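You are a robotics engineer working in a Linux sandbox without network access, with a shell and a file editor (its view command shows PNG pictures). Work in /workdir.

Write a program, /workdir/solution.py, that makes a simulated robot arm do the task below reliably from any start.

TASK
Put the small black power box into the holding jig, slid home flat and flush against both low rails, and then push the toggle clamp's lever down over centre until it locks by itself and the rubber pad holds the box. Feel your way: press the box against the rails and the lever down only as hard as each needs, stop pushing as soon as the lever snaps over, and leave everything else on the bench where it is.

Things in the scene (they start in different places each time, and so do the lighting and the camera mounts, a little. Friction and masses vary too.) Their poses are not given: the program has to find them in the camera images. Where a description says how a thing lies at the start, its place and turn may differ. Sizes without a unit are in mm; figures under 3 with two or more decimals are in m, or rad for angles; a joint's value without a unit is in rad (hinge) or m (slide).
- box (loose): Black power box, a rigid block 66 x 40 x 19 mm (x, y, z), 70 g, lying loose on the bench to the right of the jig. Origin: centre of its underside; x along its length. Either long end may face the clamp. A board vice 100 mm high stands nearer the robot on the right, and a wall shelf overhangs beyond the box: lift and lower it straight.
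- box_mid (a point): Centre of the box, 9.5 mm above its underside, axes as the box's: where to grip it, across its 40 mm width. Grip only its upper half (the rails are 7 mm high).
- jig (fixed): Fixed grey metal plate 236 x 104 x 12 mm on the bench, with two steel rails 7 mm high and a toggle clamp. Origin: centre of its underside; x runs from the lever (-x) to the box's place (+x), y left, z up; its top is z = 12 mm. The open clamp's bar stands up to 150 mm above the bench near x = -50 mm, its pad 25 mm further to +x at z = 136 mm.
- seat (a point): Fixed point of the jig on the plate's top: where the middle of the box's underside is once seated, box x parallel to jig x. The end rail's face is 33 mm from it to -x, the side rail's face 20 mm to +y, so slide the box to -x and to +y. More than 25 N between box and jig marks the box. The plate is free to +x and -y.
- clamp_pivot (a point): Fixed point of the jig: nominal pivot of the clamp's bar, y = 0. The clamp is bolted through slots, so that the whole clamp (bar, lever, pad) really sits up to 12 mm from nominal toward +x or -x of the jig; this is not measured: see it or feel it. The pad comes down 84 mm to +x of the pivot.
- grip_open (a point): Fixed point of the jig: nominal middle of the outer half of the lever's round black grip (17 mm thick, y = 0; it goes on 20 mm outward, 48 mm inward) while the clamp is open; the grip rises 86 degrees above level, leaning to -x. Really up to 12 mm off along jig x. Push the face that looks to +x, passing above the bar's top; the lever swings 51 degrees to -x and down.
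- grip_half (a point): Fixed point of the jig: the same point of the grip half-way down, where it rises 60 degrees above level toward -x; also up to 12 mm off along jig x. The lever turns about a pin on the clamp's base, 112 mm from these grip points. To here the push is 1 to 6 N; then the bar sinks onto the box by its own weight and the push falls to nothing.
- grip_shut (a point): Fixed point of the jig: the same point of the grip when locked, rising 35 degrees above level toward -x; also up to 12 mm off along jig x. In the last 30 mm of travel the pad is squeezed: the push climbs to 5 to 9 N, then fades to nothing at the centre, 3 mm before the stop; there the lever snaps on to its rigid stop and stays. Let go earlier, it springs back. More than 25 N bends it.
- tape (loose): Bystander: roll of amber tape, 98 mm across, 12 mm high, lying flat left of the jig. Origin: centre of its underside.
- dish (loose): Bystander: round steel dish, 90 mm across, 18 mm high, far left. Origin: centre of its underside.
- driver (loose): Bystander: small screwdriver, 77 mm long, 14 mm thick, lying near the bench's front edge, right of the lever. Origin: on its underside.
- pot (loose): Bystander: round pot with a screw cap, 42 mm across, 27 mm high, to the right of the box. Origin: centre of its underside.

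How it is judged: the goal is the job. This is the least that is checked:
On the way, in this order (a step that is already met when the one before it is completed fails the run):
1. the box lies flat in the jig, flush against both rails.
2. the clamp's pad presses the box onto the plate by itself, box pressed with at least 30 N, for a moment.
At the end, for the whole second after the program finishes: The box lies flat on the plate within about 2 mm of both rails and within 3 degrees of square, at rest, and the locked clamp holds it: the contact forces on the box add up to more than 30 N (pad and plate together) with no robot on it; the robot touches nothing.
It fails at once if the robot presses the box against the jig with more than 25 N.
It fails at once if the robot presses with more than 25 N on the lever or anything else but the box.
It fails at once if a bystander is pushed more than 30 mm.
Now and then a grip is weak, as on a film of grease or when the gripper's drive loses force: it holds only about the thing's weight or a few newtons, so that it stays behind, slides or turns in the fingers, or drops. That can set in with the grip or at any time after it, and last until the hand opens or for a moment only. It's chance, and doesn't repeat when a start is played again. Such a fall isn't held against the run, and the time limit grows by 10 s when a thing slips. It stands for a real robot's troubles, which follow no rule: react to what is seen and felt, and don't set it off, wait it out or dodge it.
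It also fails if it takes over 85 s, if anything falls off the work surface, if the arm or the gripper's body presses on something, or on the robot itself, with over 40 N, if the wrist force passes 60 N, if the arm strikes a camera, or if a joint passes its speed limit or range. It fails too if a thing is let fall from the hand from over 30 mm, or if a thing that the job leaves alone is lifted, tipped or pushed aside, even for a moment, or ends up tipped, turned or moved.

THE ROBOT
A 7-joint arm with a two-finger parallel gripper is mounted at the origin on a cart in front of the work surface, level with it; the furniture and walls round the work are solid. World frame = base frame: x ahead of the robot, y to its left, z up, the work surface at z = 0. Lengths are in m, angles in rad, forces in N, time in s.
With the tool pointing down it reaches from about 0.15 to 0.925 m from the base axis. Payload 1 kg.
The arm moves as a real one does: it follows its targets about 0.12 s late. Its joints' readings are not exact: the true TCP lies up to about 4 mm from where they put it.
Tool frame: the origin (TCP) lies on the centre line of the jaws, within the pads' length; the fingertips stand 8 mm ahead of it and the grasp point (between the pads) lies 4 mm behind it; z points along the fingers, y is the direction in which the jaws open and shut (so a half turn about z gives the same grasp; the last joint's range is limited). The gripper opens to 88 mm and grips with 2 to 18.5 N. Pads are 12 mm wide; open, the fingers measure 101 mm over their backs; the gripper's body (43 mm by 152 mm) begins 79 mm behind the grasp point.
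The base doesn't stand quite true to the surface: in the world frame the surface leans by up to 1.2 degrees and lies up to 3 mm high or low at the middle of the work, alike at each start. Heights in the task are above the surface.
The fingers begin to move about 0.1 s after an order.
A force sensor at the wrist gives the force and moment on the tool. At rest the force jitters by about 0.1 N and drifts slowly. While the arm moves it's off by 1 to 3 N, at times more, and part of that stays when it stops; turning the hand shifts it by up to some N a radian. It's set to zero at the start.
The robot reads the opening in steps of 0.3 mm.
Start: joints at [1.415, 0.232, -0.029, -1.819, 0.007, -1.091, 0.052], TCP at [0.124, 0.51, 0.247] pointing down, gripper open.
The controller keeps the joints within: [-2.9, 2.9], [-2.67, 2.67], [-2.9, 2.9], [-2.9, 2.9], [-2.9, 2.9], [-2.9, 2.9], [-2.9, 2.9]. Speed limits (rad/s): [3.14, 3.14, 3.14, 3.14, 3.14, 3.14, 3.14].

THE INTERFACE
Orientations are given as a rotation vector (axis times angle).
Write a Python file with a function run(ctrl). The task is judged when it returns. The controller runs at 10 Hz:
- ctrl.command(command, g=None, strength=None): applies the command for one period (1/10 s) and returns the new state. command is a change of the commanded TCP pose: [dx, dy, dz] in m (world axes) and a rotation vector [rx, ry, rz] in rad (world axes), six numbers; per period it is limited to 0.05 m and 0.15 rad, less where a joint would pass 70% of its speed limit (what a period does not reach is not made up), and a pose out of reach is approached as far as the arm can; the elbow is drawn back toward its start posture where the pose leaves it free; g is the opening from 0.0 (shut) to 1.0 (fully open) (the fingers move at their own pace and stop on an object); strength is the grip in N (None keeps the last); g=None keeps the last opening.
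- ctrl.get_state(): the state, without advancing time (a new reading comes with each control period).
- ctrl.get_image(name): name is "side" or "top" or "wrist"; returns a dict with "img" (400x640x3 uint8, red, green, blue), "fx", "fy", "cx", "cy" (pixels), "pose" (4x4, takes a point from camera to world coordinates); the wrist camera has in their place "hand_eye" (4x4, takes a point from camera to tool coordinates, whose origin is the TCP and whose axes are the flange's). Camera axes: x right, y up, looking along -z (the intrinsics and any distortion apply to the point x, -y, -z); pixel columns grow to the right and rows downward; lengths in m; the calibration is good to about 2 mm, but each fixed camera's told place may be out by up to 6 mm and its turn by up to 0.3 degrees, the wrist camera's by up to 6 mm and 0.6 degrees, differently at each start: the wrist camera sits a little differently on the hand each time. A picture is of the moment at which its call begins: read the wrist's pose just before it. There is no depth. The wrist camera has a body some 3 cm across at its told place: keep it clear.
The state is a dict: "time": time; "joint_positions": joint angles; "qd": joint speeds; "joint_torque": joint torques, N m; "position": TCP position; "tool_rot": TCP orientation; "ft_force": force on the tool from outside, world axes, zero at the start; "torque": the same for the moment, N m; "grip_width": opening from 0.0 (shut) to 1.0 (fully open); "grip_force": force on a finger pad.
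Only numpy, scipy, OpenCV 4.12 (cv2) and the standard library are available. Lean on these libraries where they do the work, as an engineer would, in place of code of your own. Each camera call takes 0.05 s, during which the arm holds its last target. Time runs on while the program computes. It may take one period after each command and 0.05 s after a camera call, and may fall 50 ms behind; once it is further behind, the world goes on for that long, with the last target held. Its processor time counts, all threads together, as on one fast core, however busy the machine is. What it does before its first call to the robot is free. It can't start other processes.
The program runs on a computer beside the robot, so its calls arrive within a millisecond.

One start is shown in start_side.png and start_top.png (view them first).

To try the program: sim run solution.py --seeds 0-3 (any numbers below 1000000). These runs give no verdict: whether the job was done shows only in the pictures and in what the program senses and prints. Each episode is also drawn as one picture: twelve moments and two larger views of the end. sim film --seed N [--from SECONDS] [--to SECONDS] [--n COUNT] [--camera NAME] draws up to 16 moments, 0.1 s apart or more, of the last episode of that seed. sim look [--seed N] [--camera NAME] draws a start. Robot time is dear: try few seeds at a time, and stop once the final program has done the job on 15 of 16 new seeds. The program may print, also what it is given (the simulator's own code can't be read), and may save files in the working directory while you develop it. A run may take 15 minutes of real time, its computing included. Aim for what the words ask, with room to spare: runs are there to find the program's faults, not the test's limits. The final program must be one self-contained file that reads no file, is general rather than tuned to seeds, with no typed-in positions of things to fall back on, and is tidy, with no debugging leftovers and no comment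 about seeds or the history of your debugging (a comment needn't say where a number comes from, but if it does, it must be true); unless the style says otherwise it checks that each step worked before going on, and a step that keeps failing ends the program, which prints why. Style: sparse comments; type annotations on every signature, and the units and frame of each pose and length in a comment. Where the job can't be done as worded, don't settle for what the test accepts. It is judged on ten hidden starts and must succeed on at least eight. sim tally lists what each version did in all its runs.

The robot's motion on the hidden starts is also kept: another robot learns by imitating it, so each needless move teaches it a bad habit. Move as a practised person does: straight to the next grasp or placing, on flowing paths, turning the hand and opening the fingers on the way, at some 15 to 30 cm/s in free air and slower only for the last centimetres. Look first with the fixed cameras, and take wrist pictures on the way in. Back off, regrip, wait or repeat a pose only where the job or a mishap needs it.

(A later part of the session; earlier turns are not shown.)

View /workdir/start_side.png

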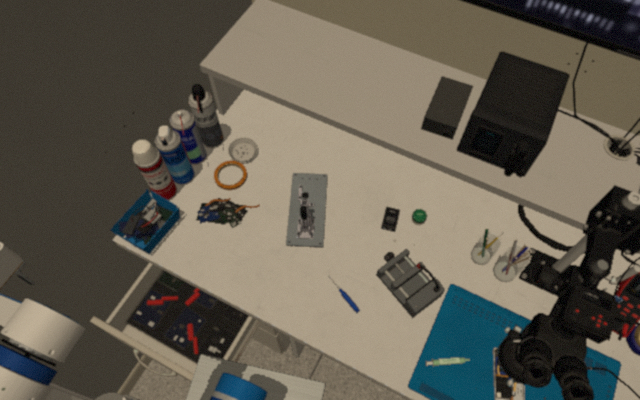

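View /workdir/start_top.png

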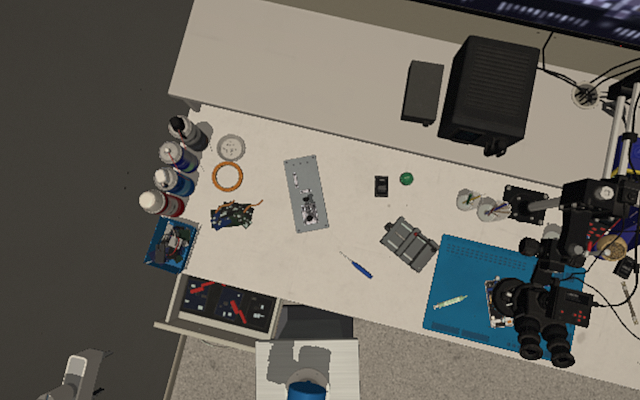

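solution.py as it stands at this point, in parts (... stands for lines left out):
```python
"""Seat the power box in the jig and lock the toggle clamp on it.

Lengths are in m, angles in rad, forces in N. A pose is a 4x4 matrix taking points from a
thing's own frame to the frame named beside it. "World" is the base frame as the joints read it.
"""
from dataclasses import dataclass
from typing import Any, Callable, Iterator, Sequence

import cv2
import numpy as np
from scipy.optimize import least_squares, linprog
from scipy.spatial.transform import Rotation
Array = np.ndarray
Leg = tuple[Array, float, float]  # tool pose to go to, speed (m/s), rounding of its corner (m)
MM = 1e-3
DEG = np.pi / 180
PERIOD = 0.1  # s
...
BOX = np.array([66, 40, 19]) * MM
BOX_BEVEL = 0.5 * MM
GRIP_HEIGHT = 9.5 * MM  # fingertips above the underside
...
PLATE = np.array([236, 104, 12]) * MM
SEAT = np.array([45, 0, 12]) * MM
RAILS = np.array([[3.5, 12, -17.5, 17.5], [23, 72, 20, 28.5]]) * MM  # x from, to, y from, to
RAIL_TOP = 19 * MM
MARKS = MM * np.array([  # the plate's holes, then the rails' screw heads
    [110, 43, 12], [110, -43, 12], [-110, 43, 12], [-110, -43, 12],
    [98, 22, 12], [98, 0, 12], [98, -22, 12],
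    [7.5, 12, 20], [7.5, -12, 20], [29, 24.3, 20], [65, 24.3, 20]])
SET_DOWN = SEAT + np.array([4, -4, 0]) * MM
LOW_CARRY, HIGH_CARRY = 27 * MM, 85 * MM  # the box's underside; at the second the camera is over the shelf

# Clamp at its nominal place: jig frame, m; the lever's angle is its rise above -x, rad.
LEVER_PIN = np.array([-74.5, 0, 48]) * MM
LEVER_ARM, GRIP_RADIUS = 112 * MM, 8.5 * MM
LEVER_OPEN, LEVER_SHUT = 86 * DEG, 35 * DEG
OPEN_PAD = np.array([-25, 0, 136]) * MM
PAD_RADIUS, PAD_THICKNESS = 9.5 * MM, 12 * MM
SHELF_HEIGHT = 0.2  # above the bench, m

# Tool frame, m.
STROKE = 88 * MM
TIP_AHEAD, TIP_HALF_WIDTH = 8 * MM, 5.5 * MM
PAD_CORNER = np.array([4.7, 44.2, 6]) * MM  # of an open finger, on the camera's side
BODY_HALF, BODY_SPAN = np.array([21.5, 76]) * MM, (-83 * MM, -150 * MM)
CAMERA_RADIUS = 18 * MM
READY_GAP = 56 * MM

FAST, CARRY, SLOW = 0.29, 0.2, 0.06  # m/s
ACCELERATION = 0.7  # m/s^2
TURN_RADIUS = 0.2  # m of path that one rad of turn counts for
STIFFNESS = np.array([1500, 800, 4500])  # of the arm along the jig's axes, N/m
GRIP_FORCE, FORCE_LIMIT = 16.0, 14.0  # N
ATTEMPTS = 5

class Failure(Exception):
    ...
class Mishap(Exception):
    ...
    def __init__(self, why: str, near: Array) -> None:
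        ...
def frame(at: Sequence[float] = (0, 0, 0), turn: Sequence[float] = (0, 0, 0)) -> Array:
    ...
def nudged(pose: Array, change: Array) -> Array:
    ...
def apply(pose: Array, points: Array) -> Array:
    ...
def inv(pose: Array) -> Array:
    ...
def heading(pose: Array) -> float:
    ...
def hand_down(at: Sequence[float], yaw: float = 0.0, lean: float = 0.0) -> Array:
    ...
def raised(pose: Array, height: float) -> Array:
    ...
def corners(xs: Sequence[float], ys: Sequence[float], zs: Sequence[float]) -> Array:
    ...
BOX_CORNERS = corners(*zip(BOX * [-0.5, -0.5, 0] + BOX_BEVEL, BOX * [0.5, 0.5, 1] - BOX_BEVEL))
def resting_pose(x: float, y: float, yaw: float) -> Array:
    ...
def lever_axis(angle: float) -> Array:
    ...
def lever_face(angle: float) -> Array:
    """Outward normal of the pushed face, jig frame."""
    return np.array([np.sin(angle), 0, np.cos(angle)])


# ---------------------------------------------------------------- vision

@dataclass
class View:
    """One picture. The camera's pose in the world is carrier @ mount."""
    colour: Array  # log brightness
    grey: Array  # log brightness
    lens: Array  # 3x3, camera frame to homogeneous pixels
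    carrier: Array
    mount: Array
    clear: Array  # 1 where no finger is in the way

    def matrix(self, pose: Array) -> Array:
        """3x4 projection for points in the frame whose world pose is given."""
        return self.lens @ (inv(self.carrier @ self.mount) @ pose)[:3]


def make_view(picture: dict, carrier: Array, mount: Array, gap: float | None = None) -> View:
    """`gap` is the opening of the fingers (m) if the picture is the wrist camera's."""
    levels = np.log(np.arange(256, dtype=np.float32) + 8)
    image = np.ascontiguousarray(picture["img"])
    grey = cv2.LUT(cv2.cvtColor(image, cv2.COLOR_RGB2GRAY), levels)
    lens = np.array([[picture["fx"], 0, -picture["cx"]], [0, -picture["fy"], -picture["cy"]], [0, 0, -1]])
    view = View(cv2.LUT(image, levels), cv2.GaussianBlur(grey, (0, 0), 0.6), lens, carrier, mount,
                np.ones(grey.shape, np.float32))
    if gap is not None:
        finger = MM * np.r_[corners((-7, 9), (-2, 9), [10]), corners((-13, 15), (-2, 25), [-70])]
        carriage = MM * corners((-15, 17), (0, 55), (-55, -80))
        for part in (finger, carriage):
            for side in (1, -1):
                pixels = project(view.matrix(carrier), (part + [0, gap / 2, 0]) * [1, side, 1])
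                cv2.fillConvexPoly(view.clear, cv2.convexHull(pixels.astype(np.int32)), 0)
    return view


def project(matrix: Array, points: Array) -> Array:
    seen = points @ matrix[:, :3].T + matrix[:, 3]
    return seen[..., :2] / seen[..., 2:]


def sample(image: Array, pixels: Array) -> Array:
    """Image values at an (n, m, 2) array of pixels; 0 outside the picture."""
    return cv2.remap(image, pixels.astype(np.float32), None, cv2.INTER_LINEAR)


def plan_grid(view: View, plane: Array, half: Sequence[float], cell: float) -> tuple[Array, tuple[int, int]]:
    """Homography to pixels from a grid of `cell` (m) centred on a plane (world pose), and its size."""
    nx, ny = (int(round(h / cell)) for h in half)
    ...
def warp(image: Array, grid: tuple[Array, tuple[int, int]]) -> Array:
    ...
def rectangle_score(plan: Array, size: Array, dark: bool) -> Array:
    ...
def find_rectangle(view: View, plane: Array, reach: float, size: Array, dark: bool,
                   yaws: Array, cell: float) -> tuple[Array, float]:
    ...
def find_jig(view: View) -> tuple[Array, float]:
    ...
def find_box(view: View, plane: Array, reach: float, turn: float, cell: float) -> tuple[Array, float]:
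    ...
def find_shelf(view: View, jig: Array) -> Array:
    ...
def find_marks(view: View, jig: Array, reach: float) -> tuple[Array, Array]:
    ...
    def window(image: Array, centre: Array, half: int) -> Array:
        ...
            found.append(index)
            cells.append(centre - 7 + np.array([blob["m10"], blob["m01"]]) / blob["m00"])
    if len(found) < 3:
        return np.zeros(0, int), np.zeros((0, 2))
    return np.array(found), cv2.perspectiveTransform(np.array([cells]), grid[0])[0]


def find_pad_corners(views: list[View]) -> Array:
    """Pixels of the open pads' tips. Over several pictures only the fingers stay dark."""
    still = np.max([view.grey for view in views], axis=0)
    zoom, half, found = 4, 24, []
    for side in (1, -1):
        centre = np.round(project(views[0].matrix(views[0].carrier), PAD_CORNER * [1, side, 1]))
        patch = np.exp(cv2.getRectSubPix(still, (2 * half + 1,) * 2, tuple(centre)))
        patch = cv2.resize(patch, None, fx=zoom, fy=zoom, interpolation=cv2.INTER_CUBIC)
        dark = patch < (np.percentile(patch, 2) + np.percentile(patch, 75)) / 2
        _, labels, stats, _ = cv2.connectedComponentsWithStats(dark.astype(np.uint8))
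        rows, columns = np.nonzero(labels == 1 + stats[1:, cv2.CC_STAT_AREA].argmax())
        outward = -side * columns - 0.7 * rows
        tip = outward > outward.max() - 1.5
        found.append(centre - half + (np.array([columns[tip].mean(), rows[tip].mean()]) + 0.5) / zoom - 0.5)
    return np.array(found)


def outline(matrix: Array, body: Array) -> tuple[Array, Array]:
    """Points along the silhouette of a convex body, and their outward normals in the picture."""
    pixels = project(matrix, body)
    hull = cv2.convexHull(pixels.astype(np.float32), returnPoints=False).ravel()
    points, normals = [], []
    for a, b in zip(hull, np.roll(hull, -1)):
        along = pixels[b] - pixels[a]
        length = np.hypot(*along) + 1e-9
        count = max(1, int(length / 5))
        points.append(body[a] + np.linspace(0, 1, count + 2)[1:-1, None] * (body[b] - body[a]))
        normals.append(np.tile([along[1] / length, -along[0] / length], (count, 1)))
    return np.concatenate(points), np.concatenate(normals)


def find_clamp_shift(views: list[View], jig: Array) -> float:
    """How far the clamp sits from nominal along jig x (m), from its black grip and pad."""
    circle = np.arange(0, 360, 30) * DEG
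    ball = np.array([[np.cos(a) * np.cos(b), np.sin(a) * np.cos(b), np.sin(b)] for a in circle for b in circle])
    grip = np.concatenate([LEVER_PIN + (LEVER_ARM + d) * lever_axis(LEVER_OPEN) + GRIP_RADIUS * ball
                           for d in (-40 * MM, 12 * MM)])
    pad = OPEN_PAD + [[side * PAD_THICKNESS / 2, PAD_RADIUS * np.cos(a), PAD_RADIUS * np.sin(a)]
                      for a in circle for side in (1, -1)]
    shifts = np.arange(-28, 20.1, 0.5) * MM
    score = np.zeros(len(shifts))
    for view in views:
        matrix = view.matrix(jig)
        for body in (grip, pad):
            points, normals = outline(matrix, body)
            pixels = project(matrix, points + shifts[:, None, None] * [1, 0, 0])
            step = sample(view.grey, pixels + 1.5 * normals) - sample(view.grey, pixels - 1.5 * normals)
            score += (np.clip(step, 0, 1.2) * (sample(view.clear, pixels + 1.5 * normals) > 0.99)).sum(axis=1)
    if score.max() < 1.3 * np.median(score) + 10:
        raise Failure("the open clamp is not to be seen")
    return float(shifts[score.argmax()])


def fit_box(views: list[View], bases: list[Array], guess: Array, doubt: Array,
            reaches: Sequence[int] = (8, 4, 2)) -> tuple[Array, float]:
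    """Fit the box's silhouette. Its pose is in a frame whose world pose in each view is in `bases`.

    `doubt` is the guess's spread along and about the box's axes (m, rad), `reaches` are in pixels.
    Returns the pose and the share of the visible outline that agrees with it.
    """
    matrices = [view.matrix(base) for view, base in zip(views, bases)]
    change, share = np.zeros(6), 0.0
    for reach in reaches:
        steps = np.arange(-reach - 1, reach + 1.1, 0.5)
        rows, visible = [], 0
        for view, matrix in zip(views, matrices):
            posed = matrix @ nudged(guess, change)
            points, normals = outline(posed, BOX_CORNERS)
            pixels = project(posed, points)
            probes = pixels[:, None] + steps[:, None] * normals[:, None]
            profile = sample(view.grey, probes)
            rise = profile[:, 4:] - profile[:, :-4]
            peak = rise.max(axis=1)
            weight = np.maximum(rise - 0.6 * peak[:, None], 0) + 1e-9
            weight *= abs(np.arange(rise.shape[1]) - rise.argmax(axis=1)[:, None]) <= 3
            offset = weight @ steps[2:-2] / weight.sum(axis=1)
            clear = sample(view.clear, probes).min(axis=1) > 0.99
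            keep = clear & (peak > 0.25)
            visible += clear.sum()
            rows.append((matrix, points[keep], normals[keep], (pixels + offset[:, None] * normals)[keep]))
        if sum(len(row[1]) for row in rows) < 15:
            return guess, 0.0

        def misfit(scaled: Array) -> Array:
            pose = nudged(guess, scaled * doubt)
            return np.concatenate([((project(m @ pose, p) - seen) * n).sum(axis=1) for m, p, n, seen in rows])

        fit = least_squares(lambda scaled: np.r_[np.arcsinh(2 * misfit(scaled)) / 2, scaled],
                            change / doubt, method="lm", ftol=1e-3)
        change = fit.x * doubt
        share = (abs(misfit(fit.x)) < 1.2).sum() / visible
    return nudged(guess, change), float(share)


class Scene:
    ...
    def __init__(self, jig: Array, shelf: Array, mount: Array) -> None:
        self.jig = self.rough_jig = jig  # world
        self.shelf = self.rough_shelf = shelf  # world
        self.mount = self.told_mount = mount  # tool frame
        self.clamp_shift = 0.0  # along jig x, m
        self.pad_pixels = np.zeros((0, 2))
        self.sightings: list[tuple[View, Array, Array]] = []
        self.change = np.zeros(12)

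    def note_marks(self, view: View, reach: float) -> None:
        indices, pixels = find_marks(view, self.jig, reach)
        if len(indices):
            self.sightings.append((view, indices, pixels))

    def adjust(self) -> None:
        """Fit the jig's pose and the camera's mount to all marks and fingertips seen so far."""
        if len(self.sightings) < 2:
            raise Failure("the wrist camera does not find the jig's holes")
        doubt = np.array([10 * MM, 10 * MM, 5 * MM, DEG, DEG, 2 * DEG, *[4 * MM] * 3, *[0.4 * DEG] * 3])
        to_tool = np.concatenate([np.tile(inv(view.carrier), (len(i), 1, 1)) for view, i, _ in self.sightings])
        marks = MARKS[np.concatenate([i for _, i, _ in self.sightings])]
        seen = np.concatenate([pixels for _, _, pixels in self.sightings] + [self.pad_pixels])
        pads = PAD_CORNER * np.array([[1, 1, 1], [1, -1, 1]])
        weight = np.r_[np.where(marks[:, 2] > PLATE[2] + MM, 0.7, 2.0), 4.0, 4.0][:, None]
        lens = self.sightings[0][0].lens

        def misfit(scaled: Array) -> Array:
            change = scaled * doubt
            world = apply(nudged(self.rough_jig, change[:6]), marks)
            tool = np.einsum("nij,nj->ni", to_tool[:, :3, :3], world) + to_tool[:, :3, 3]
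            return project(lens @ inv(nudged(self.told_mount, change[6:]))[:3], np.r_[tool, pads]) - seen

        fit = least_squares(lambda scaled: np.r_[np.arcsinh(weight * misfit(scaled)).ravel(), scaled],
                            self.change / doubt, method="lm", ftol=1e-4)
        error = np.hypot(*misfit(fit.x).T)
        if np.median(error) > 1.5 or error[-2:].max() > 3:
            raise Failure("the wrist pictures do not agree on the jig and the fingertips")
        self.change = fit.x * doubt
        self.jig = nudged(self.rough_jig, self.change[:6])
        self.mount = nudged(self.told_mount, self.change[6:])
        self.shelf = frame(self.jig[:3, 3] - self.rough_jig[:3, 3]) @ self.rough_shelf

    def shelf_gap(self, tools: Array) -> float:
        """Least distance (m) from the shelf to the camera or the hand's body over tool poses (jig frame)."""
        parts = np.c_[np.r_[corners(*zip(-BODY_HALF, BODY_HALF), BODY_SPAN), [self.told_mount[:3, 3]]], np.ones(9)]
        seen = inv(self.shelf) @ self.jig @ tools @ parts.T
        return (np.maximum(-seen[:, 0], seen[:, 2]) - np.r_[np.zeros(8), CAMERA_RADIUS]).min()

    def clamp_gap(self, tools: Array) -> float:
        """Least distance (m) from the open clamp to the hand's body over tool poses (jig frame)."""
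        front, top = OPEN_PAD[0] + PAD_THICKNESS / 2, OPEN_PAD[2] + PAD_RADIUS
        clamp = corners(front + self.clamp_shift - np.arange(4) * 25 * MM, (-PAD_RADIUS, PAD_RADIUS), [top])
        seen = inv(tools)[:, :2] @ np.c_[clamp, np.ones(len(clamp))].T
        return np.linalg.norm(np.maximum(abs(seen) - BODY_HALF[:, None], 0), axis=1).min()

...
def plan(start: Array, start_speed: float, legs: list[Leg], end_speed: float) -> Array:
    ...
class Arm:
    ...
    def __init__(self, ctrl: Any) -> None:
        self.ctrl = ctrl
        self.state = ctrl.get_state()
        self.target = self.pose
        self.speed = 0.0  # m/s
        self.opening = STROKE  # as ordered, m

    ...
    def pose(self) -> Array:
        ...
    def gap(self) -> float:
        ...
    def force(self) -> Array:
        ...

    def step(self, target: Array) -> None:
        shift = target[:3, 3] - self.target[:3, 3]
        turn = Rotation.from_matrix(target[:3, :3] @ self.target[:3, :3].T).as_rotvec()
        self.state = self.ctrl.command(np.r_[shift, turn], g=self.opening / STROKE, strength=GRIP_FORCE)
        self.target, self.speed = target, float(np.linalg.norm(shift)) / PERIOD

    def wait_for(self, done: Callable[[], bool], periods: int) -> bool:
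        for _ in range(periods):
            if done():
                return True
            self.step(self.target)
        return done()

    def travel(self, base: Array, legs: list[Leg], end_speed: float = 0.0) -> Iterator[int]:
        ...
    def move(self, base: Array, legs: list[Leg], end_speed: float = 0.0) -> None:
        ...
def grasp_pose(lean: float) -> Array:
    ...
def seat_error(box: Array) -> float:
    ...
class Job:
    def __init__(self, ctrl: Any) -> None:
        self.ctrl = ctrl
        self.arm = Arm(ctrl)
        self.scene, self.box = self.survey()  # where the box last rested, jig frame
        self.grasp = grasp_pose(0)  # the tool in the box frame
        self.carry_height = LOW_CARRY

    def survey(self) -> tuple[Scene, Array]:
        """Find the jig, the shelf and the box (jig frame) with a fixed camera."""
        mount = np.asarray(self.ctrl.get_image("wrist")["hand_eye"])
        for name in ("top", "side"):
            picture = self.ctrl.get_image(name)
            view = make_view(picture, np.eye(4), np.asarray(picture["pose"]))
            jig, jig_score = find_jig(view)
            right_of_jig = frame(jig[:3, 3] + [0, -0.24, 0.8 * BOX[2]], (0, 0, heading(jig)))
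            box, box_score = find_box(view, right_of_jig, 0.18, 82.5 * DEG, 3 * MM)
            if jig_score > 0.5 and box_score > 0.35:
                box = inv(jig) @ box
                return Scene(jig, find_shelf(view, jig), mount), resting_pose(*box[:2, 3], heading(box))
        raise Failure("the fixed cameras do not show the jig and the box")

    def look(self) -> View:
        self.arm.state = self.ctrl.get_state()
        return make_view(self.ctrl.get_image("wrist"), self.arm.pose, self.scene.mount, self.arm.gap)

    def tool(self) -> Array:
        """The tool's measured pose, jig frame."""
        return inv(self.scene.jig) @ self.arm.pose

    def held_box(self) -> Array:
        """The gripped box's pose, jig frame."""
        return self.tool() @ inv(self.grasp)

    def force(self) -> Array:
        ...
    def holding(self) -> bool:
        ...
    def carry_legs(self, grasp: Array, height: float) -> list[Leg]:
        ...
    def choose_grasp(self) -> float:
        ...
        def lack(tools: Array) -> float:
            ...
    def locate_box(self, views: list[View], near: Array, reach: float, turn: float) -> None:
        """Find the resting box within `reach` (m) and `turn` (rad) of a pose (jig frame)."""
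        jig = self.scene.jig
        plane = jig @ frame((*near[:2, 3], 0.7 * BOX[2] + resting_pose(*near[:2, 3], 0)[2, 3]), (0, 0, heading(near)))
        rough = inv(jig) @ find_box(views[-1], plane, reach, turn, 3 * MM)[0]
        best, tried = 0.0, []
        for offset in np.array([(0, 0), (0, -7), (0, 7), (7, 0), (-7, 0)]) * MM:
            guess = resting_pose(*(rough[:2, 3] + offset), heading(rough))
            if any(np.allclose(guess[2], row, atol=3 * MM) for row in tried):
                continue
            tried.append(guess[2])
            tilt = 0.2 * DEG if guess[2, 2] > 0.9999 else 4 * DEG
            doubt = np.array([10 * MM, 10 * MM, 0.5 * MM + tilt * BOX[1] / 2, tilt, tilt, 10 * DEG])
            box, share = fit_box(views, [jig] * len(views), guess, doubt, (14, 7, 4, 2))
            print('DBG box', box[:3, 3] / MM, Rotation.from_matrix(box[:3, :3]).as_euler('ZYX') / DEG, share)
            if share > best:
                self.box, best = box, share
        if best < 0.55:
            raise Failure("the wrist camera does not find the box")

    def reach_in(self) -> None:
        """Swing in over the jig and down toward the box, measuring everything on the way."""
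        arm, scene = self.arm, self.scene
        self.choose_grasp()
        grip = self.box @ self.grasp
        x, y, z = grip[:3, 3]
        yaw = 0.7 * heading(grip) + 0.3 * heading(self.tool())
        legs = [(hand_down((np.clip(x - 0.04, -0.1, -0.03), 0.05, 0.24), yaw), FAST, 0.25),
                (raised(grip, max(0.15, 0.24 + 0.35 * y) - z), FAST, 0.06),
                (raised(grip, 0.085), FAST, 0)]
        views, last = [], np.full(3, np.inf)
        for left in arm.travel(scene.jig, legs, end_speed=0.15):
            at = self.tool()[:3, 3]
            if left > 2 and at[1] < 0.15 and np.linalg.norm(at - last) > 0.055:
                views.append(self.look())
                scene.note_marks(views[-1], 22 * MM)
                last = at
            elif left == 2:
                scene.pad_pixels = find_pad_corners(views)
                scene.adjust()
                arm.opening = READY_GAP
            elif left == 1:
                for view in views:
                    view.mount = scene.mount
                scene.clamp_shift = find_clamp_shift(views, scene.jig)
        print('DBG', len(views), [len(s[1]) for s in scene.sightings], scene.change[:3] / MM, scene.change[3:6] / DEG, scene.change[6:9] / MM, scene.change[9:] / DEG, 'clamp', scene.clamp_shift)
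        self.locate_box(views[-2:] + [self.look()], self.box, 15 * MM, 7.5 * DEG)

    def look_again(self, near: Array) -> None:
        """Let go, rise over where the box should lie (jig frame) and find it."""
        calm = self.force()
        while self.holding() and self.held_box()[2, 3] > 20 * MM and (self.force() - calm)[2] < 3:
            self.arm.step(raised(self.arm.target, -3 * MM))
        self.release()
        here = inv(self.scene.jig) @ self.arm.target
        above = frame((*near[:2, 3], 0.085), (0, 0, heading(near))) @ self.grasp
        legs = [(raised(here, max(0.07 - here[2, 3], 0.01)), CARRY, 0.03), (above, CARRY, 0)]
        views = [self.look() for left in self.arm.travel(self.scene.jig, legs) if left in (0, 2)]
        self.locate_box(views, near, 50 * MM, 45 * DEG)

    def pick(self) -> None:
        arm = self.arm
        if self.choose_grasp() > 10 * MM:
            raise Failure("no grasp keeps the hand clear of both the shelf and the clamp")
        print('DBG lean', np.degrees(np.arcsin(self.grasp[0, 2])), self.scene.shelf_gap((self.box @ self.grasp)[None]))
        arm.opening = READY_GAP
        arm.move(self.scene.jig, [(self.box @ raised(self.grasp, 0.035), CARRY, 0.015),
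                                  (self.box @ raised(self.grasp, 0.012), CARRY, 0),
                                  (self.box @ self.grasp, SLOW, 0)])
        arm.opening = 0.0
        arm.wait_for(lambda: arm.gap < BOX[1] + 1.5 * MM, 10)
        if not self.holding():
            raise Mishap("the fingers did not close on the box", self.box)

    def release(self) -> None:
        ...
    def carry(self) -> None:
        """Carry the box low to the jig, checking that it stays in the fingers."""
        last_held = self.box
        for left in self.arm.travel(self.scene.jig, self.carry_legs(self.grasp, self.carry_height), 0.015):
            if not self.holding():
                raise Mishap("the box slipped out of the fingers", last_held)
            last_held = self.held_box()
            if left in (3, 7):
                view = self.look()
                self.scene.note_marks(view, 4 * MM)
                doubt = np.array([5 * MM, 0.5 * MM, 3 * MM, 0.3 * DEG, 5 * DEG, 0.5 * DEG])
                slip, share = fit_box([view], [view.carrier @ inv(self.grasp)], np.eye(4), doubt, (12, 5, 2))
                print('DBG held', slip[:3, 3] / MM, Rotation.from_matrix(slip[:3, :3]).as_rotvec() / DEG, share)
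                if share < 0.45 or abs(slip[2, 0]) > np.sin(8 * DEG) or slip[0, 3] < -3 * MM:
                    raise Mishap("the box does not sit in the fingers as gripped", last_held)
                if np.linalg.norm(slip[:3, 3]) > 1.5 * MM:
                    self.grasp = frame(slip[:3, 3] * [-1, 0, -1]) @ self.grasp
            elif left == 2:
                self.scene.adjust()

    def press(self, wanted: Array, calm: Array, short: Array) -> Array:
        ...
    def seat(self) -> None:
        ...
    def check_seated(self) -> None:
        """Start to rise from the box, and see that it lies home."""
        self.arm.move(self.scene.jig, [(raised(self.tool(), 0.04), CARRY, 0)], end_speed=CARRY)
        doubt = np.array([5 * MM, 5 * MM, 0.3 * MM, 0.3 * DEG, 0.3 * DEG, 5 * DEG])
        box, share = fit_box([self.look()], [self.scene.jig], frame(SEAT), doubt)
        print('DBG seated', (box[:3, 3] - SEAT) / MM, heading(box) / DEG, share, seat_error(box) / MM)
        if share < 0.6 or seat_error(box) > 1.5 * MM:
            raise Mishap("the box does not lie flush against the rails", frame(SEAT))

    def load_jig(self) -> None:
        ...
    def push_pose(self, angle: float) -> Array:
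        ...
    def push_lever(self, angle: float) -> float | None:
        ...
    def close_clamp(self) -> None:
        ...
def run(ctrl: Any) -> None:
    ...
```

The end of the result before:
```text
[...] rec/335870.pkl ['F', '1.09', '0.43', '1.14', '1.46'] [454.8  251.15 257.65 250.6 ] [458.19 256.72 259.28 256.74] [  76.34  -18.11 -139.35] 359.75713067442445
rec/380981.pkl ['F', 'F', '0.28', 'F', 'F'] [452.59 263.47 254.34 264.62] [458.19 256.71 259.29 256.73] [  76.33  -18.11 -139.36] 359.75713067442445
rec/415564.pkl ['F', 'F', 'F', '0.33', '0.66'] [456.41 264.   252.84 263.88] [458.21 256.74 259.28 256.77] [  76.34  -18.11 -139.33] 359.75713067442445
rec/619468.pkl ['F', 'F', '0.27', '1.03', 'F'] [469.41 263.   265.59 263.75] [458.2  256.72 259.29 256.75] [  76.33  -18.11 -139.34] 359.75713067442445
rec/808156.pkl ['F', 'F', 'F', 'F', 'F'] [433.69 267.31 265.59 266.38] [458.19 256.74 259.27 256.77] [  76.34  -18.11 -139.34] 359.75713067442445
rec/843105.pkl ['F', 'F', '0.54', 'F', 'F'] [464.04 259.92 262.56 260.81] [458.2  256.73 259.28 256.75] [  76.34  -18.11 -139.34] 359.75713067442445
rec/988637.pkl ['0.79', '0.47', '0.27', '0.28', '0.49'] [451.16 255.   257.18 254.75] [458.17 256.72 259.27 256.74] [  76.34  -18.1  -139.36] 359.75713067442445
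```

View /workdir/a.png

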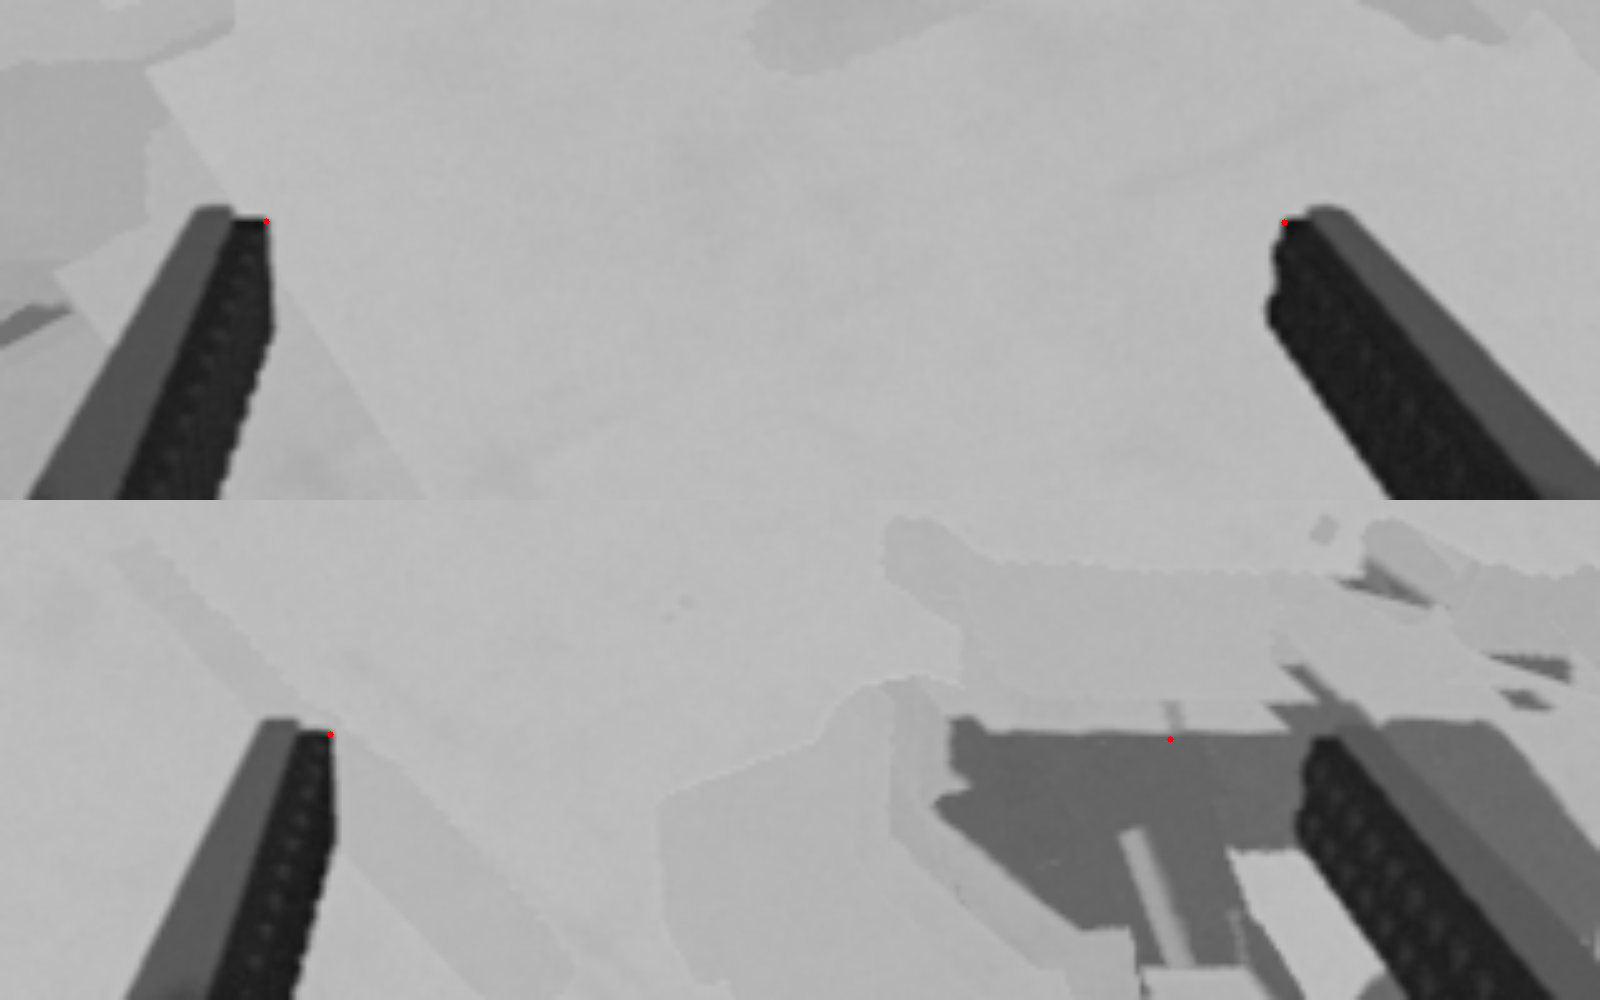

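```bash
cd /workdir; python3 - <<'E'
s=open('solution.py').read()
def rep(a,b):
    global s
    assert s.count(a)==1,a
    s=s.replace(a,b)
def between(a,b,new):
    global s
    i=s.index(a);j=s.index(b,i);s=s[:i]+new+s[j:]
rep("[-74.5, 0, 48]","[-83, 0, 48]");rep("[-25, 0, 136]","[-33.5, 0, 136]");rep("np.arange(-28, 20.1, 0.5)","np.arange(-20, 20.1, 0.5)")
between("@dataclass","def project(",'''@dataclass
class View:
    """One picture, by a camera fixed to a carrier: the tool, or the world itself."""
    colour: Array  # log brightness
    grey: Array  # log brightness
    clear: Array  # 1 where no finger is in the way
    lens: Array  # 3x3, camera frame to homogeneous pixels
    mount: Array  # the camera's pose, carrier frame
    carrier: Array  # world
    motion: Array  # of the carrier, along and about its own axes, m/s and rad/s
    lag: float = 0.0  # by which motion blur makes the picture older than the carrier's pose, s

    def matrix(self, pose: Array) -> Array:
        """3x4 projection for points in the frame whose world pose is given."""
        return self.lens @ (inv(nudged(self.carrier, -self.lag * self.motion) @ self.mount) @ pose)[:3]

    def carried_matrix(self) -> Array:
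        """3x4 projection for points in the carrier's frame."""
        return self.lens @ inv(self.mount)[:3]


def make_view(picture: dict, mount: Array, carrier: Array, motion: Array) -> View:
    levels = np.log(np.arange(256, dtype=np.float32) + 8)
    image = np.ascontiguousarray(picture["img"])
    grey = cv2.LUT(cv2.GaussianBlur(cv2.cvtColor(image, cv2.COLOR_RGB2GRAY), (0, 0), 0.6), levels)
    lens = np.array([[picture["fx"], 0, -picture["cx"]], [0, -picture["fy"], -picture["cy"]], [0, 0, -1]])
    return View(cv2.LUT(image, levels), grey, np.ones_like(grey), lens, mount, carrier, motion)


def mask_fingers(view: View, gap: float) -> None:
    """Mark what the fingers hide in a wrist picture, `gap` (m) apart."""
    finger = MM * np.r_[corners((-7, 9), (-2, 9), [10]), corners((-13, 15), (-2, 25), [-70])]
    carriage = MM * corners((-15, 17), (0, 55), (-55, -80))
    for part in (finger, carriage):
        for side in (1, -1):
            pixels = project(view.carried_matrix(), (part + [0, gap / 2, 0]) * [1, side, 1])
            cv2.fillConvexPoly(view.clear, cv2.convexHull(pixels.astype(np.int32)), 0)


''')
between("def find_pad_corners(","def outline(",'''def find_pad_corners(views: list[View]) -> Array:
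    """Pixels of the open pads' tips. Over several pictures only the pads stay black."""
    still = np.exp(np.max([view.grey for view in views], axis=0))
    zoom, found = 4, []
    for side in (1, -1):
        corner = project(views[0].carried_matrix(), PAD_CORNER * [1, side, 1])
        for half in (26, 5):
            patch = cv2.getRectSubPix(still, (2 * half + 1,) * 2, tuple(np.round(corner)))
            black = np.percentile(patch, 2)
            level = 1.6 * black if half > 5 else (black + patch[half, half - 4 * side]) / 2
            dark = cv2.resize(patch, None, fx=zoom, fy=zoom, interpolation=cv2.INTER_CUBIC) <= level
            _, labels, stats, _ = cv2.connectedComponentsWithStats(dark.astype(np.uint8))
            cells = np.argwhere(labels == 1 + stats[1:, cv2.CC_STAT_AREA].argmax())[:, ::-1]
            outward = cells @ [-side, -0.7]
            tip = cells[outward > outward.max() - 1.5].mean(axis=0)
            corner = np.round(corner) - half + (tip + 0.5) / zoom - 0.5
        found.append(corner)
    return np.array(found)


''')
rep("def fit_box(views: list[View], bases: list[Array], guess: Array, doubt: Array,\n            reaches: Sequence[int] = (8, 4, 2))","def fit_box(views: list[View], matrices: list[Array], guess: Array, doubt: Array,\n            reaches: Sequence[int])")
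rep("Its pose is in a frame whose world pose in each view is in `bases`.","Its pose is in the frame that `matrices` project into the views.")
rep("    matrices = [view.matrix(base) for view, base in zip(views, bases)]\n","")
rep("""            weight = np.maximum(rise - 0.6 * peak[:, None], 0) + 1e-9
            weight *= abs(np.arange(rise.shape[1]) - rise.argmax(axis=1)[:, None]) <= 3
            offset = weight @ steps[2:-2] / weight.sum(axis=1)
""","""            beside_peak = abs(steps[1:-1] - steps[2 + rise.argmax(axis=1), None]) <= 1.5
            slope = (np.exp(profile[:, 2:]) - np.exp(profile[:, :-2])) * beside_peak
            weight = np.maximum(slope - 0.4 * slope.max(axis=1, keepdims=True), 0) + 1e-9
            offset = weight @ steps[1:-1] / weight.sum(axis=1)
""")
rep("np.arange(-reach - 1, reach + 1.1, 0.5)","np.arange(-reach - 1.5, reach + 1.6, 0.5)")
rep("""        self.clamp_shift = 0.0""","""        self.lag = 0.0  # of the wrist pictures, s
        self.clamp_shift = 0.0""")
rep("self.change = np.zeros(12)","self.change = np.zeros(13)  # from the rough jig pose, the told mount and no lag")
between("    def adjust(","    def shelf_gap(",'''    def adjust(self) -> None:
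        """Fit the jig's pose and the camera's mount and lag to all marks and fingertips seen so far."""
        if len(self.sightings) < 2:
            raise Failure("the wrist camera does not find the jig's holes")
        doubt = np.array([10 * MM, 10 * MM, 5 * MM, 0.6 * DEG, 0.6 * DEG, 2 * DEG, *[4 * MM] * 3, *[0.5 * DEG] * 3, 0.01])
        views = [view for view, indices, _ in self.sightings for _ in indices]
        to_tool, motion = inv(np.array([view.carrier for view in views])), np.array([view.motion for view in views])
        marks = MARKS[np.concatenate([indices for _, indices, _ in self.sightings])]
        seen = np.concatenate([pixels for _, _, pixels in self.sightings] + [self.pad_pixels])
        pads = PAD_CORNER * np.array([[1, 1, 1], [1, -1, 1]])
        weight = np.r_[np.where(marks[:, 2] > PLATE[2] + MM, 1.0, 2.0), 4.0, 4.0][:, None]

        def misfit(scaled: Array) -> Array:
            change = scaled * doubt
            world = apply(nudged(self.rough_jig, change[:6]), marks)
            tool = np.einsum("nij,nj->ni", to_tool[:, :3, :3], world) + to_tool[:, :3, 3]
            tool += change[12] * (motion[:, :3] + np.cross(motion[:, 3:], tool))
            return project(views[0].lens @ inv(nudged(self.told_mount, change[6:]))[:3], np.r_[tool, pads]) - seen

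        scaled = self.change / doubt
        for soften in (np.asarray, np.arcsinh):
            scaled = least_squares(lambda x: np.r_[soften(weight * misfit(x)).ravel(), x], scaled,
                                   method="lm", ftol=1e-4).x
        error = np.hypot(*misfit(scaled).T)
        if np.median(error) > 2 or error[-2:].max() > 3:
            raise Failure("the wrist pictures do not agree on the jig and the fingertips")
        self.change = scaled * doubt
        self.jig = nudged(self.rough_jig, self.change[:6])
        self.mount, self.lag = nudged(self.told_mount, self.change[6:]), self.change[12]
        self.shelf = frame(self.jig[:3, 3] - self.rough_jig[:3, 3]) @ self.rough_shelf

    def calibrated(self, views: list[View]) -> list[View]:
        """Wrist views with the camera's mount and lag as last fitted."""
        return [replace(view, mount=self.mount, lag=self.lag) for view in views]

''')
rep("import dataclass","import dataclass, replace")
rep("""        self.speed = 0.0  # m/s
""","""        self.speed = 0.0  # as ordered, m/s
        self.motion = np.zeros(6)  # measured, along and about the tool's axes, m/s and rad/s
""")
rep("""        self.state = self.ctrl.command(""","""        before, then = self.pose, self.state["time"]
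        self.state = self.ctrl.command(""")
rep("""/ PERIOD

    def wait_for""","""/ PERIOD
        moved = inv(before) @ self.pose
        self.motion = np.r_[moved[:3, 3], cv2.Rodrigues(moved[:3, :3])[0].ravel()] / (self.state["time"] - then)

    def wait_for""")
rep('make_view(picture, np.eye(4), np.asarray(picture["pose"]))','make_view(picture, np.asarray(picture["pose"]), np.eye(4), np.zeros(6))')
between("    def look(self)","    def tool(",'''    def look(self) -> View:
        arm = self.arm
        arm.state = self.ctrl.get_state()
        view = make_view(self.ctrl.get_image("wrist"), self.scene.mount, arm.pose, arm.motion)
        mask_fingers(view, arm.gap)
        return self.scene.calibrated([view])[0]

''')
rep("fit_box(views, [jig] * len(views), guess","fit_box(views, [view.matrix(jig) for view in views], guess")
rep("fit_box([view], [view.carrier @ inv(self.grasp)],","fit_box([view], [view.carried_matrix() @ inv(self.grasp)],")
rep("        box, share = fit_box([self.look()], [self.scene.jig], frame(SEAT), doubt)","        view = self.look()\n        box, share = fit_box([view], [view.matrix(self.scene.jig)], frame(SEAT), doubt, (8, 4, 2))")
between("        legs = [(hand_down((np.clip(x","    def look_again(",'''        legs = [(hand_down((np.clip(x, -0.08, -0.03), 0.04, 0.245), yaw, LOOK_AHEAD), FAST, 0.22),
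                (raised(grip, max(0.15, 0.24 + 0.35 * y) - z), FAST, 0.07),
                (raised(grip, 0.06), FAST, 0)]
        views, last = [], np.full(3, np.inf)
        for left in arm.travel(scene.jig, legs, end_speed=0.12):
            at = self.tool()[:3, 3]
            if left == 3 or (left > 4 and at[1] < 0.17 and np.linalg.norm(at - last) > 0.055):
                views.append(self.look())
                scene.note_marks(views[-1], 22 * MM)
                last = at
            elif left == 2:
                scene.pad_pixels = find_pad_corners([self.first_view, *views])
                scene.adjust()
                arm.opening = READY_GAP
            elif left == 1:
                scene.clamp_shift = find_clamp_shift(scene.calibrated(views), scene.jig)
        print('DBG', len(views), [len(s[1]) for s in scene.sightings], scene.change[:3] / MM, scene.change[3:6] / DEG, scene.change[6:9] / MM, scene.change[9:12] / DEG, 'lag', scene.lag, 'clamp', scene.clamp_shift)
        self.locate_box(scene.calibrated([views[-1], self.look()]), self.box, 15 * MM, 7.5 * DEG)

''')
rep("""        self.scene, self.box = self.survey()""","""        picture = ctrl.get_image("wrist")
        self.first_view = make_view(picture, np.asarray(picture["hand_eye"]), self.arm.pose, self.arm.motion)
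        self.scene, self.box = self.survey()""")
rep("""        mount = np.asarray(self.ctrl.get_image("wrist")["hand_eye"])
""","")
rep("find_shelf(view, jig), mount), resting_pose(*box[:2, 3], heading(box))","find_shelf(view, jig), self.first_view.mount), resting_pose(*box[:2, 3], heading(box))")
rep("READY_GAP = 56 * MM\n","READY_GAP = 56 * MM\nLOOK_AHEAD = 15 * DEG  # lean that brings the whole jig into the wrist camera's view\n")
rep("""            raise Mishap("the fingers did not close on the box", self.box)
""","""            raise Mishap("the fingers did not close on the box", self.box)
        print('DBG at grip', (inv(self.box) @ self.held_box())[:3, 3] / MM)
""")
open('solution.py','w').write(s)
h=open('harness.txt').read()
h=h.replace("fit_box([v],[jig],frame(SEAT),np.array([5*MM,5*MM,.3*MM,.3*DEG,.3*DEG,5*DEG]))","fit_box([v],[v.matrix(jig)],frame(SEAT),np.array([5*MM,5*MM,.3*MM,.3*DEG,.3*DEG,5*DEG]),(8,4,2))").replace("if j.tool()[0,3]>-0.1: return","if j.tool()[0,3]>-0.1 or abs(j.tool()[1,3])>.01: return")
open('harness.txt','w').write(h)
E
./go 2,44,54,53 > out.txt; grep -v "DBG lever" out.txt
```

```text
seed 2: ran (22.55 s)
  peaks (forces smoothed over 0.04 s; joint_speed as a share of its limit): {'wrist_N': 7.61, 'joint_speed': 0.22}
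  printed:
    DBG 6 [10, 11, 10, 10, 4, 4] [-0.15  1.23  0.29] [-0.41 -0.33 -0.1 ] [-4.13  4.03  1.3 ] [ 0.23 -0.47  0.53] lag 0.00022257240904852195 clamp 0.005
    DBG box [ -73.57 -131.1     0.07] [ 9.34 -0.01  0.07] 0.7592592592592593
    DBG lean 0.0 0.08999844322387975
    DBG at grip [-0.11 -0.07 -0.61]
    DBG held [-0.39  0.67  0.83] [-0.03 -1.65  0.47] 0.8392857142857143
    DBG held [-0.41  0.67  0.81] [-0.03 -1.65  0.48] 0.8392857142857143
    DBG press [ 6.82 -6.33  6.2 ] [-0.41  0.22  0.06]
    DBG press [ 5.97 -5.38  3.86] [-0.59  0.1  -0.04]
    DBG press [ 4.9  -4.4   2.22] [-0.76  0.05 -0.05]
    DBG press [ 3.99 -3.29  1.7 ] [-0.56  0.06  0.21]
    DBG press [ 3.32 -2.44  1.77] [-1.04  0.09 -0.06]
    DBG press [ 2.71 -2.03  1.75] [-0.99 -0.1  -0.05]
    DBG press [ 2.3  -2.02  1.54] [-0.82  0.08 -0.07]
    DBG press [ 2.17 -2.25  1.23] [-0.72  0.07  0.04]
    DBG press [ 2.23 -2.48  0.85] [-0.95  0.17 -0.03]
    DBG press [ 2.37 -2.62  0.47] [-0.91  0.02 -0.32]
    DBG press [ 2.51 -2.62  0.08] [-0.95  0.09 -0.15]
    DBG press [ 2.59 -2.58 -0.25] [-1.03 -0.03  1.07]
    DBG press [ 2.71 -2.61 -0.25] [-0.84  0.16  1.47]
    DBG press [ 2.23 -2.34 -0.24] [-0.27  0.47  1.54]
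    DBG press [ 2.03 -1.89 -0.04] [1.51 0.69 0.57]
    DBG press [ 1.95 -1.32  0.23] [3.23 1.03 0.41]
    DBG press [ 1.9  -1.04  0.43] [4.72 1.58 0.17]
    DBG press [ 1.89 -1.03  0.45] [4.84 1.39 0.19]
    DBG press [ 1.91 -1.06  0.34] [4.67 1.22 0.47]
    DBG press [ 1.97 -1.05  0.18] [4.18 0.85 0.77]
    DBG press [ 1.99 -1.06  0.05] [4.53 0.57 1.37]
    DBG press [ 2.02 -1.06 -0.02] [4.27 0.36 1.52]
    DBG press [ 2.03 -1.07 -0.12] [4.53 0.2  1.97]
    DBG press [ 2.04 -1.08 -0.15] [4.36 0.02 2.  ]
    DBG press [ 2.03 -1.09 -0.18] [ 4.42 -0.34  2.19]
    DBG press [ 2.04 -1.09 -0.21] [ 4.36 -0.6   2.22]
    DBG press [ 2.04 -1.09 -0.22] [ 4.27 -0.88  2.11]
    DBG press [ 2.03 -1.1  -0.2 ] [ 4.41 -0.99  2.22]
    DBG press [ 2.02 -1.1  -0.16] [ 4.66 -0.87  2.02]
    DBG press [ 1.98 -1.1  -0.09] [ 5.   -0.96  1.97]
    DBG press [ 1.96 -1.11 -0.01] [ 5.26 -1.03  1.67]
    DBG press [ 1.94 -1.1   0.04] [ 5.46 -1.3   1.37]
    DBG press [ 1.93 -1.11  0.08] [ 5.66 -1.2   1.61]
    DBG press [ 1.92 -1.11  0.11] [ 5.85 -1.38  1.37]
    DBG press [ 1.91 -1.12  0.16] [ 6.04 -1.33  1.25]
    DBG press [ 1.9  -1.13  0.21] [ 6.16 -1.64  1.25]
    DBG press [ 1.89 -1.14  0.26] [ 6.52 -1.76  1.21]
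    DBG press [ 1.87 -1.13  0.31] [ 6.5  -1.45  1.01]
    DBG press [ 1.89 -1.13  0.28] [ 5.66 -0.67  0.87]
    DBG press [ 1.89 -1.16  0.27] [ 5.18 -0.14  0.54]
    DBG press [ 1.89 -1.18  0.28] [4.86 0.91 0.61]
    DBG press [ 1.87 -1.08  0.29] [4.4  1.7  0.55]
    DBG press [ 1.88 -0.52  0.27] [ 3.75  2.55 -0.  ]
    DBG press [ 1.86 -0.52  0.31] [ 3.5   3.38 -0.49]
    DBG seated [0.51 0.57 0.19] 0.05065550249419338 0.6785714285714286 0.6038397197255032
    DBG followed 1.3153626517940655
    done: the box is seated and the clamp is locked
    T 16.3
    POST box [ 0.38 -0.07  0.14] -0.2822121618556119 0.5901639344262295
    POST tip height at touch -0.34776214524442395
    rec 808156
seed 44: ran (22.45 s)
  peaks (forces smoothed over 0.04 s; joint_speed as a share of its limit): {'wrist_N': 7.17, 'joint_speed': 0.19}
  printed:
    DBG 8 [5, 10, 7, 6, 6, 3, 3, 4] [-0.64 -1.13 -2.45] [-0.34  0.16  0.1 ] [ 1.5   1.23 -4.06] [ 0.28 -0.19  0.57] lag 0.0034704451651913853 clamp -0.0075
    DBG box [ -61.87 -253.32    0.13] [ 7.21 -0.01 -0.07] 0.7117117117117117
    DBG lean 0.0 0.020655575300628434
    DBG at grip [ 0.1  -0.21 -0.41]
    DBG held [1.07 0.65 2.6 ] [-0.18 -2.67  0.57] 0.9672131147540983
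    DBG held [0.06 0.68 0.11] [-0.19 -2.86  0.59] 0.9666666666666667
    DBG press [ 6.54 -5.66  6.76] [-0.32  0.32 -0.55]
    DBG press [ 5.74 -4.58  4.81] [-0.16  0.71 -0.21]
    DBG press [ 4.48 -3.65  3.24] [ 0.29  0.42 -0.  ]
    DBG press [ 3.48 -2.78  2.62] [ 0.46  0.35 -0.34]
    DBG press [ 2.96 -2.29  2.7 ] [ 0.41  0.58 -0.31]
    DBG press [ 2.57 -2.17  2.69] [ 0.17  0.34 -0.37]
    DBG press [ 2.3  -2.29  2.46] [ 0.25  0.35 -0.49]
    DBG press [ 2.25 -2.46  2.13] [ 0.11  0.28 -0.21]
    DBG press [ 2.3  -2.56  1.88] [-0.01  0.27  0.98]
    DBG press [ 2.75 -2.69  1.88] [-0.23  0.3   1.82]
    DBG press [ 2.91 -2.73  1.88] [-0.22  0.56  2.6 ]
    DBG press [ 2.62 -2.52  1.89] [0.45 0.63 2.04]
    DBG press [ 1.72 -1.89  1.9 ] [1.44 0.82 1.64]
    DBG press [ 1.7  -1.26  1.96] [3.38 1.2  1.14]
    DBG press [ 1.65 -0.87  2.11] [4.78 1.35 0.59]
    DBG press [ 1.62 -0.85  2.19] [5.35 1.32 0.63]
    DBG press [ 1.65 -0.85  2.08] [5.14 1.15 0.96]
    DBG press [ 1.69 -0.85  1.92] [4.86 0.7  1.89]
    DBG press [ 1.7  -0.85  1.87] [5.25 0.29 3.16]
    DBG press [ 1.69 -0.87  1.88] [5.13 0.18 2.98]
    DBG press [ 1.67 -0.86  1.86] [ 5.15 -0.55  3.28]
    DBG press [ 1.67 -0.85  1.87] [ 5.15 -0.56  3.58]
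    DBG press [ 1.67 -0.87  1.87] [ 4.99 -1.03  3.78]
    DBG press [ 1.65 -0.91  1.87] [ 4.9  -1.25  3.63]
    DBG press [ 1.64 -1.64  1.88] [ 4.97 -1.18  2.7 ]
    DBG press [ 1.64 -2.06  1.87] [ 4.84 -1.23  3.41]
    DBG press [ 1.65 -2.19  1.9 ] [ 4.81 -0.95  2.35]
    DBG press [ 1.63 -2.47  1.91] [ 4.75 -1.01  1.29]
    DBG press [ 1.59 -2.66  2.01] [ 5.36 -0.63  0.72]
    DBG press [ 1.55 -2.66  2.16] [ 5.85 -0.16  0.39]
    DBG press [ 1.54 -2.66  2.21] [ 5.96 -0.04  0.24]
    DBG press [ 1.52 -2.65  2.26] [6.5  0.55 0.13]
    DBG press [ 1.51 -2.65  2.31] [6.63 0.78 0.16]
    DBG press [ 1.51 -2.63  2.34] [6.89 1.49 0.12]
    DBG press [ 1.51 -2.55  2.38] [6.96 1.78 0.26]
    DBG press [ 1.52 -2.13  2.36] [6.69 1.62 0.17]
    DBG press [ 1.55 -1.57  2.27] [5.78 1.45 0.41]
    DBG press [ 1.56 -1.03  2.25] [5.72 1.73 0.55]
    DBG press [ 1.55 -0.2   2.26] [4.85 2.29 0.27]
    DBG press [ 1.6  -0.22  2.12] [4.12 2.82 0.57]
    DBG press [ 1.66 -0.19  1.96] [1.94 4.71 2.71]
    DBG seated [ 0.43  1.13 -0.02] -0.11580502300410651 0.6125 1.2012515586548034
    DBG followed 1.1609696565986118
    done: the box is seated and the clamp is locked
    T 16.4
    POST box [0.31 0.16 0.15] -0.022131906044737974 0.5384615384615384
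    POST tip height at touch 0.504449031040533
    rec 415564
seed 54: ran (5.45 s)
  peaks (forces smoothed over 0.04 s; joint_speed as a share of its limit): {'wrist_N': 0.65, 'joint_speed': 0.17}
  printed:
    DBG 6 [8, 7, 4, 4, 3] [-2.12  0.3  -2.41] [-0.12 -0.05 -1.34] [0.13 0.95 3.13] [-0.44 -0.46  0.25] lag -0.013210973476342116 clamp -0.0095
    DBG box [-197.82 -222.28    0.16] [-6.76 -0.01 -0.05] 0.5462962962962963
    stopped: the wrist camera does not find the box
    T 4.15
    rec 988637
seed 53: ran (20.55 s)
  peaks (forces smoothed over 0.04 s; joint_speed as a share of its limit): {'wrist_N': 7.06, 'joint_speed': 0.21}
  printed:
    DBG 6 [10, 10, 7, 6, 9, 9] [ 6.67  5.22 -1.81] [-0.14  0.19  0.34] [-2.49 -1.37  1.78] [-0.23 -0.51  0.86] lag -0.002760938290868139 clamp -0.001
    DBG box [-175.   -154.53    0.95] [-23.54   0.01   0.04] 0.7641509433962265
    DBG lean 18.0 0.14229848619453278
    DBG at grip [ 0.58 -0.47  0.27]
    DBG held [0.43 0.5  0.76] [ 0.04 -1.92  0.46] 0.8166666666666667
    DBG held [0.44 0.48 0.73] [ 0.04 -1.97  0.45] 0.8166666666666667
    DBG press [ 4.18 -4.32  3.35] [-0.03  0.21  0.11]
    DBG press [ 4.16 -3.91  2.25] [0.24 0.56 0.12]
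    DBG press [ 3.53 -3.09  1.4 ] [-0.16  0.75  0.44]
    DBG press [ 2.74 -2.33  0.57] [0.2  0.59 0.41]
    DBG press [ 2.48 -1.73  0.58] [-0.15  0.53  0.24]
    DBG press [ 2.41 -1.62  0.57] [0.14 0.25 0.83]
    DBG press [ 2.57 -1.81  0.57] [-0.34  0.03  1.21]
    DBG press [ 2.7  -2.16  0.56] [0.03 0.02 1.69]
    DBG press [ 2.07 -2.37  0.57] [0.32 0.58 1.39]
    DBG press [ 1.01 -2.35  0.56] [0.31 0.46 1.77]
    DBG press [ 0.68 -2.2   0.73] [2.32 1.21 0.69]
    DBG press [ 0.57 -1.74  1.04] [3.43 1.51 0.03]
    DBG press [ 0.51 -1.24  1.22] [4.52 1.67 0.22]
    DBG press [ 0.49 -1.02  1.27] [5.02 1.97 0.45]
    DBG press [ 0.49 -1.05  1.24] [4.69 1.78 0.2 ]
    DBG press [ 0.49 -0.95  1.25] [3.93 3.37 0.15]
    DBG press [ 0.49 -0.93  1.27] [ 3.35  4.89 -0.14]
    DBG seated [0.36 0.37 0.26] -0.09512452938094451 0.6470588235294118 0.4203023483431226
    DBG followed 0.5332021845626109
    done: the box is seated and the clamp is locked
    T 14.5
    POST box [ 0.07 -0.24  0.16] -0.09610546332726327 0.6229508196721312
    POST tip height at touch 0.5540298480127639
    rec 110377
seed 2 drawn, picture: /workdir/pics/film_16_2.png
seed 44 drawn, picture: /workdir/pics/film_16_44.png
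seed 53 drawn, picture: /workdir/pics/film_16_53.png
seed 54 drawn, picture: /workdir/pics/film_16_54.png
4 run
```

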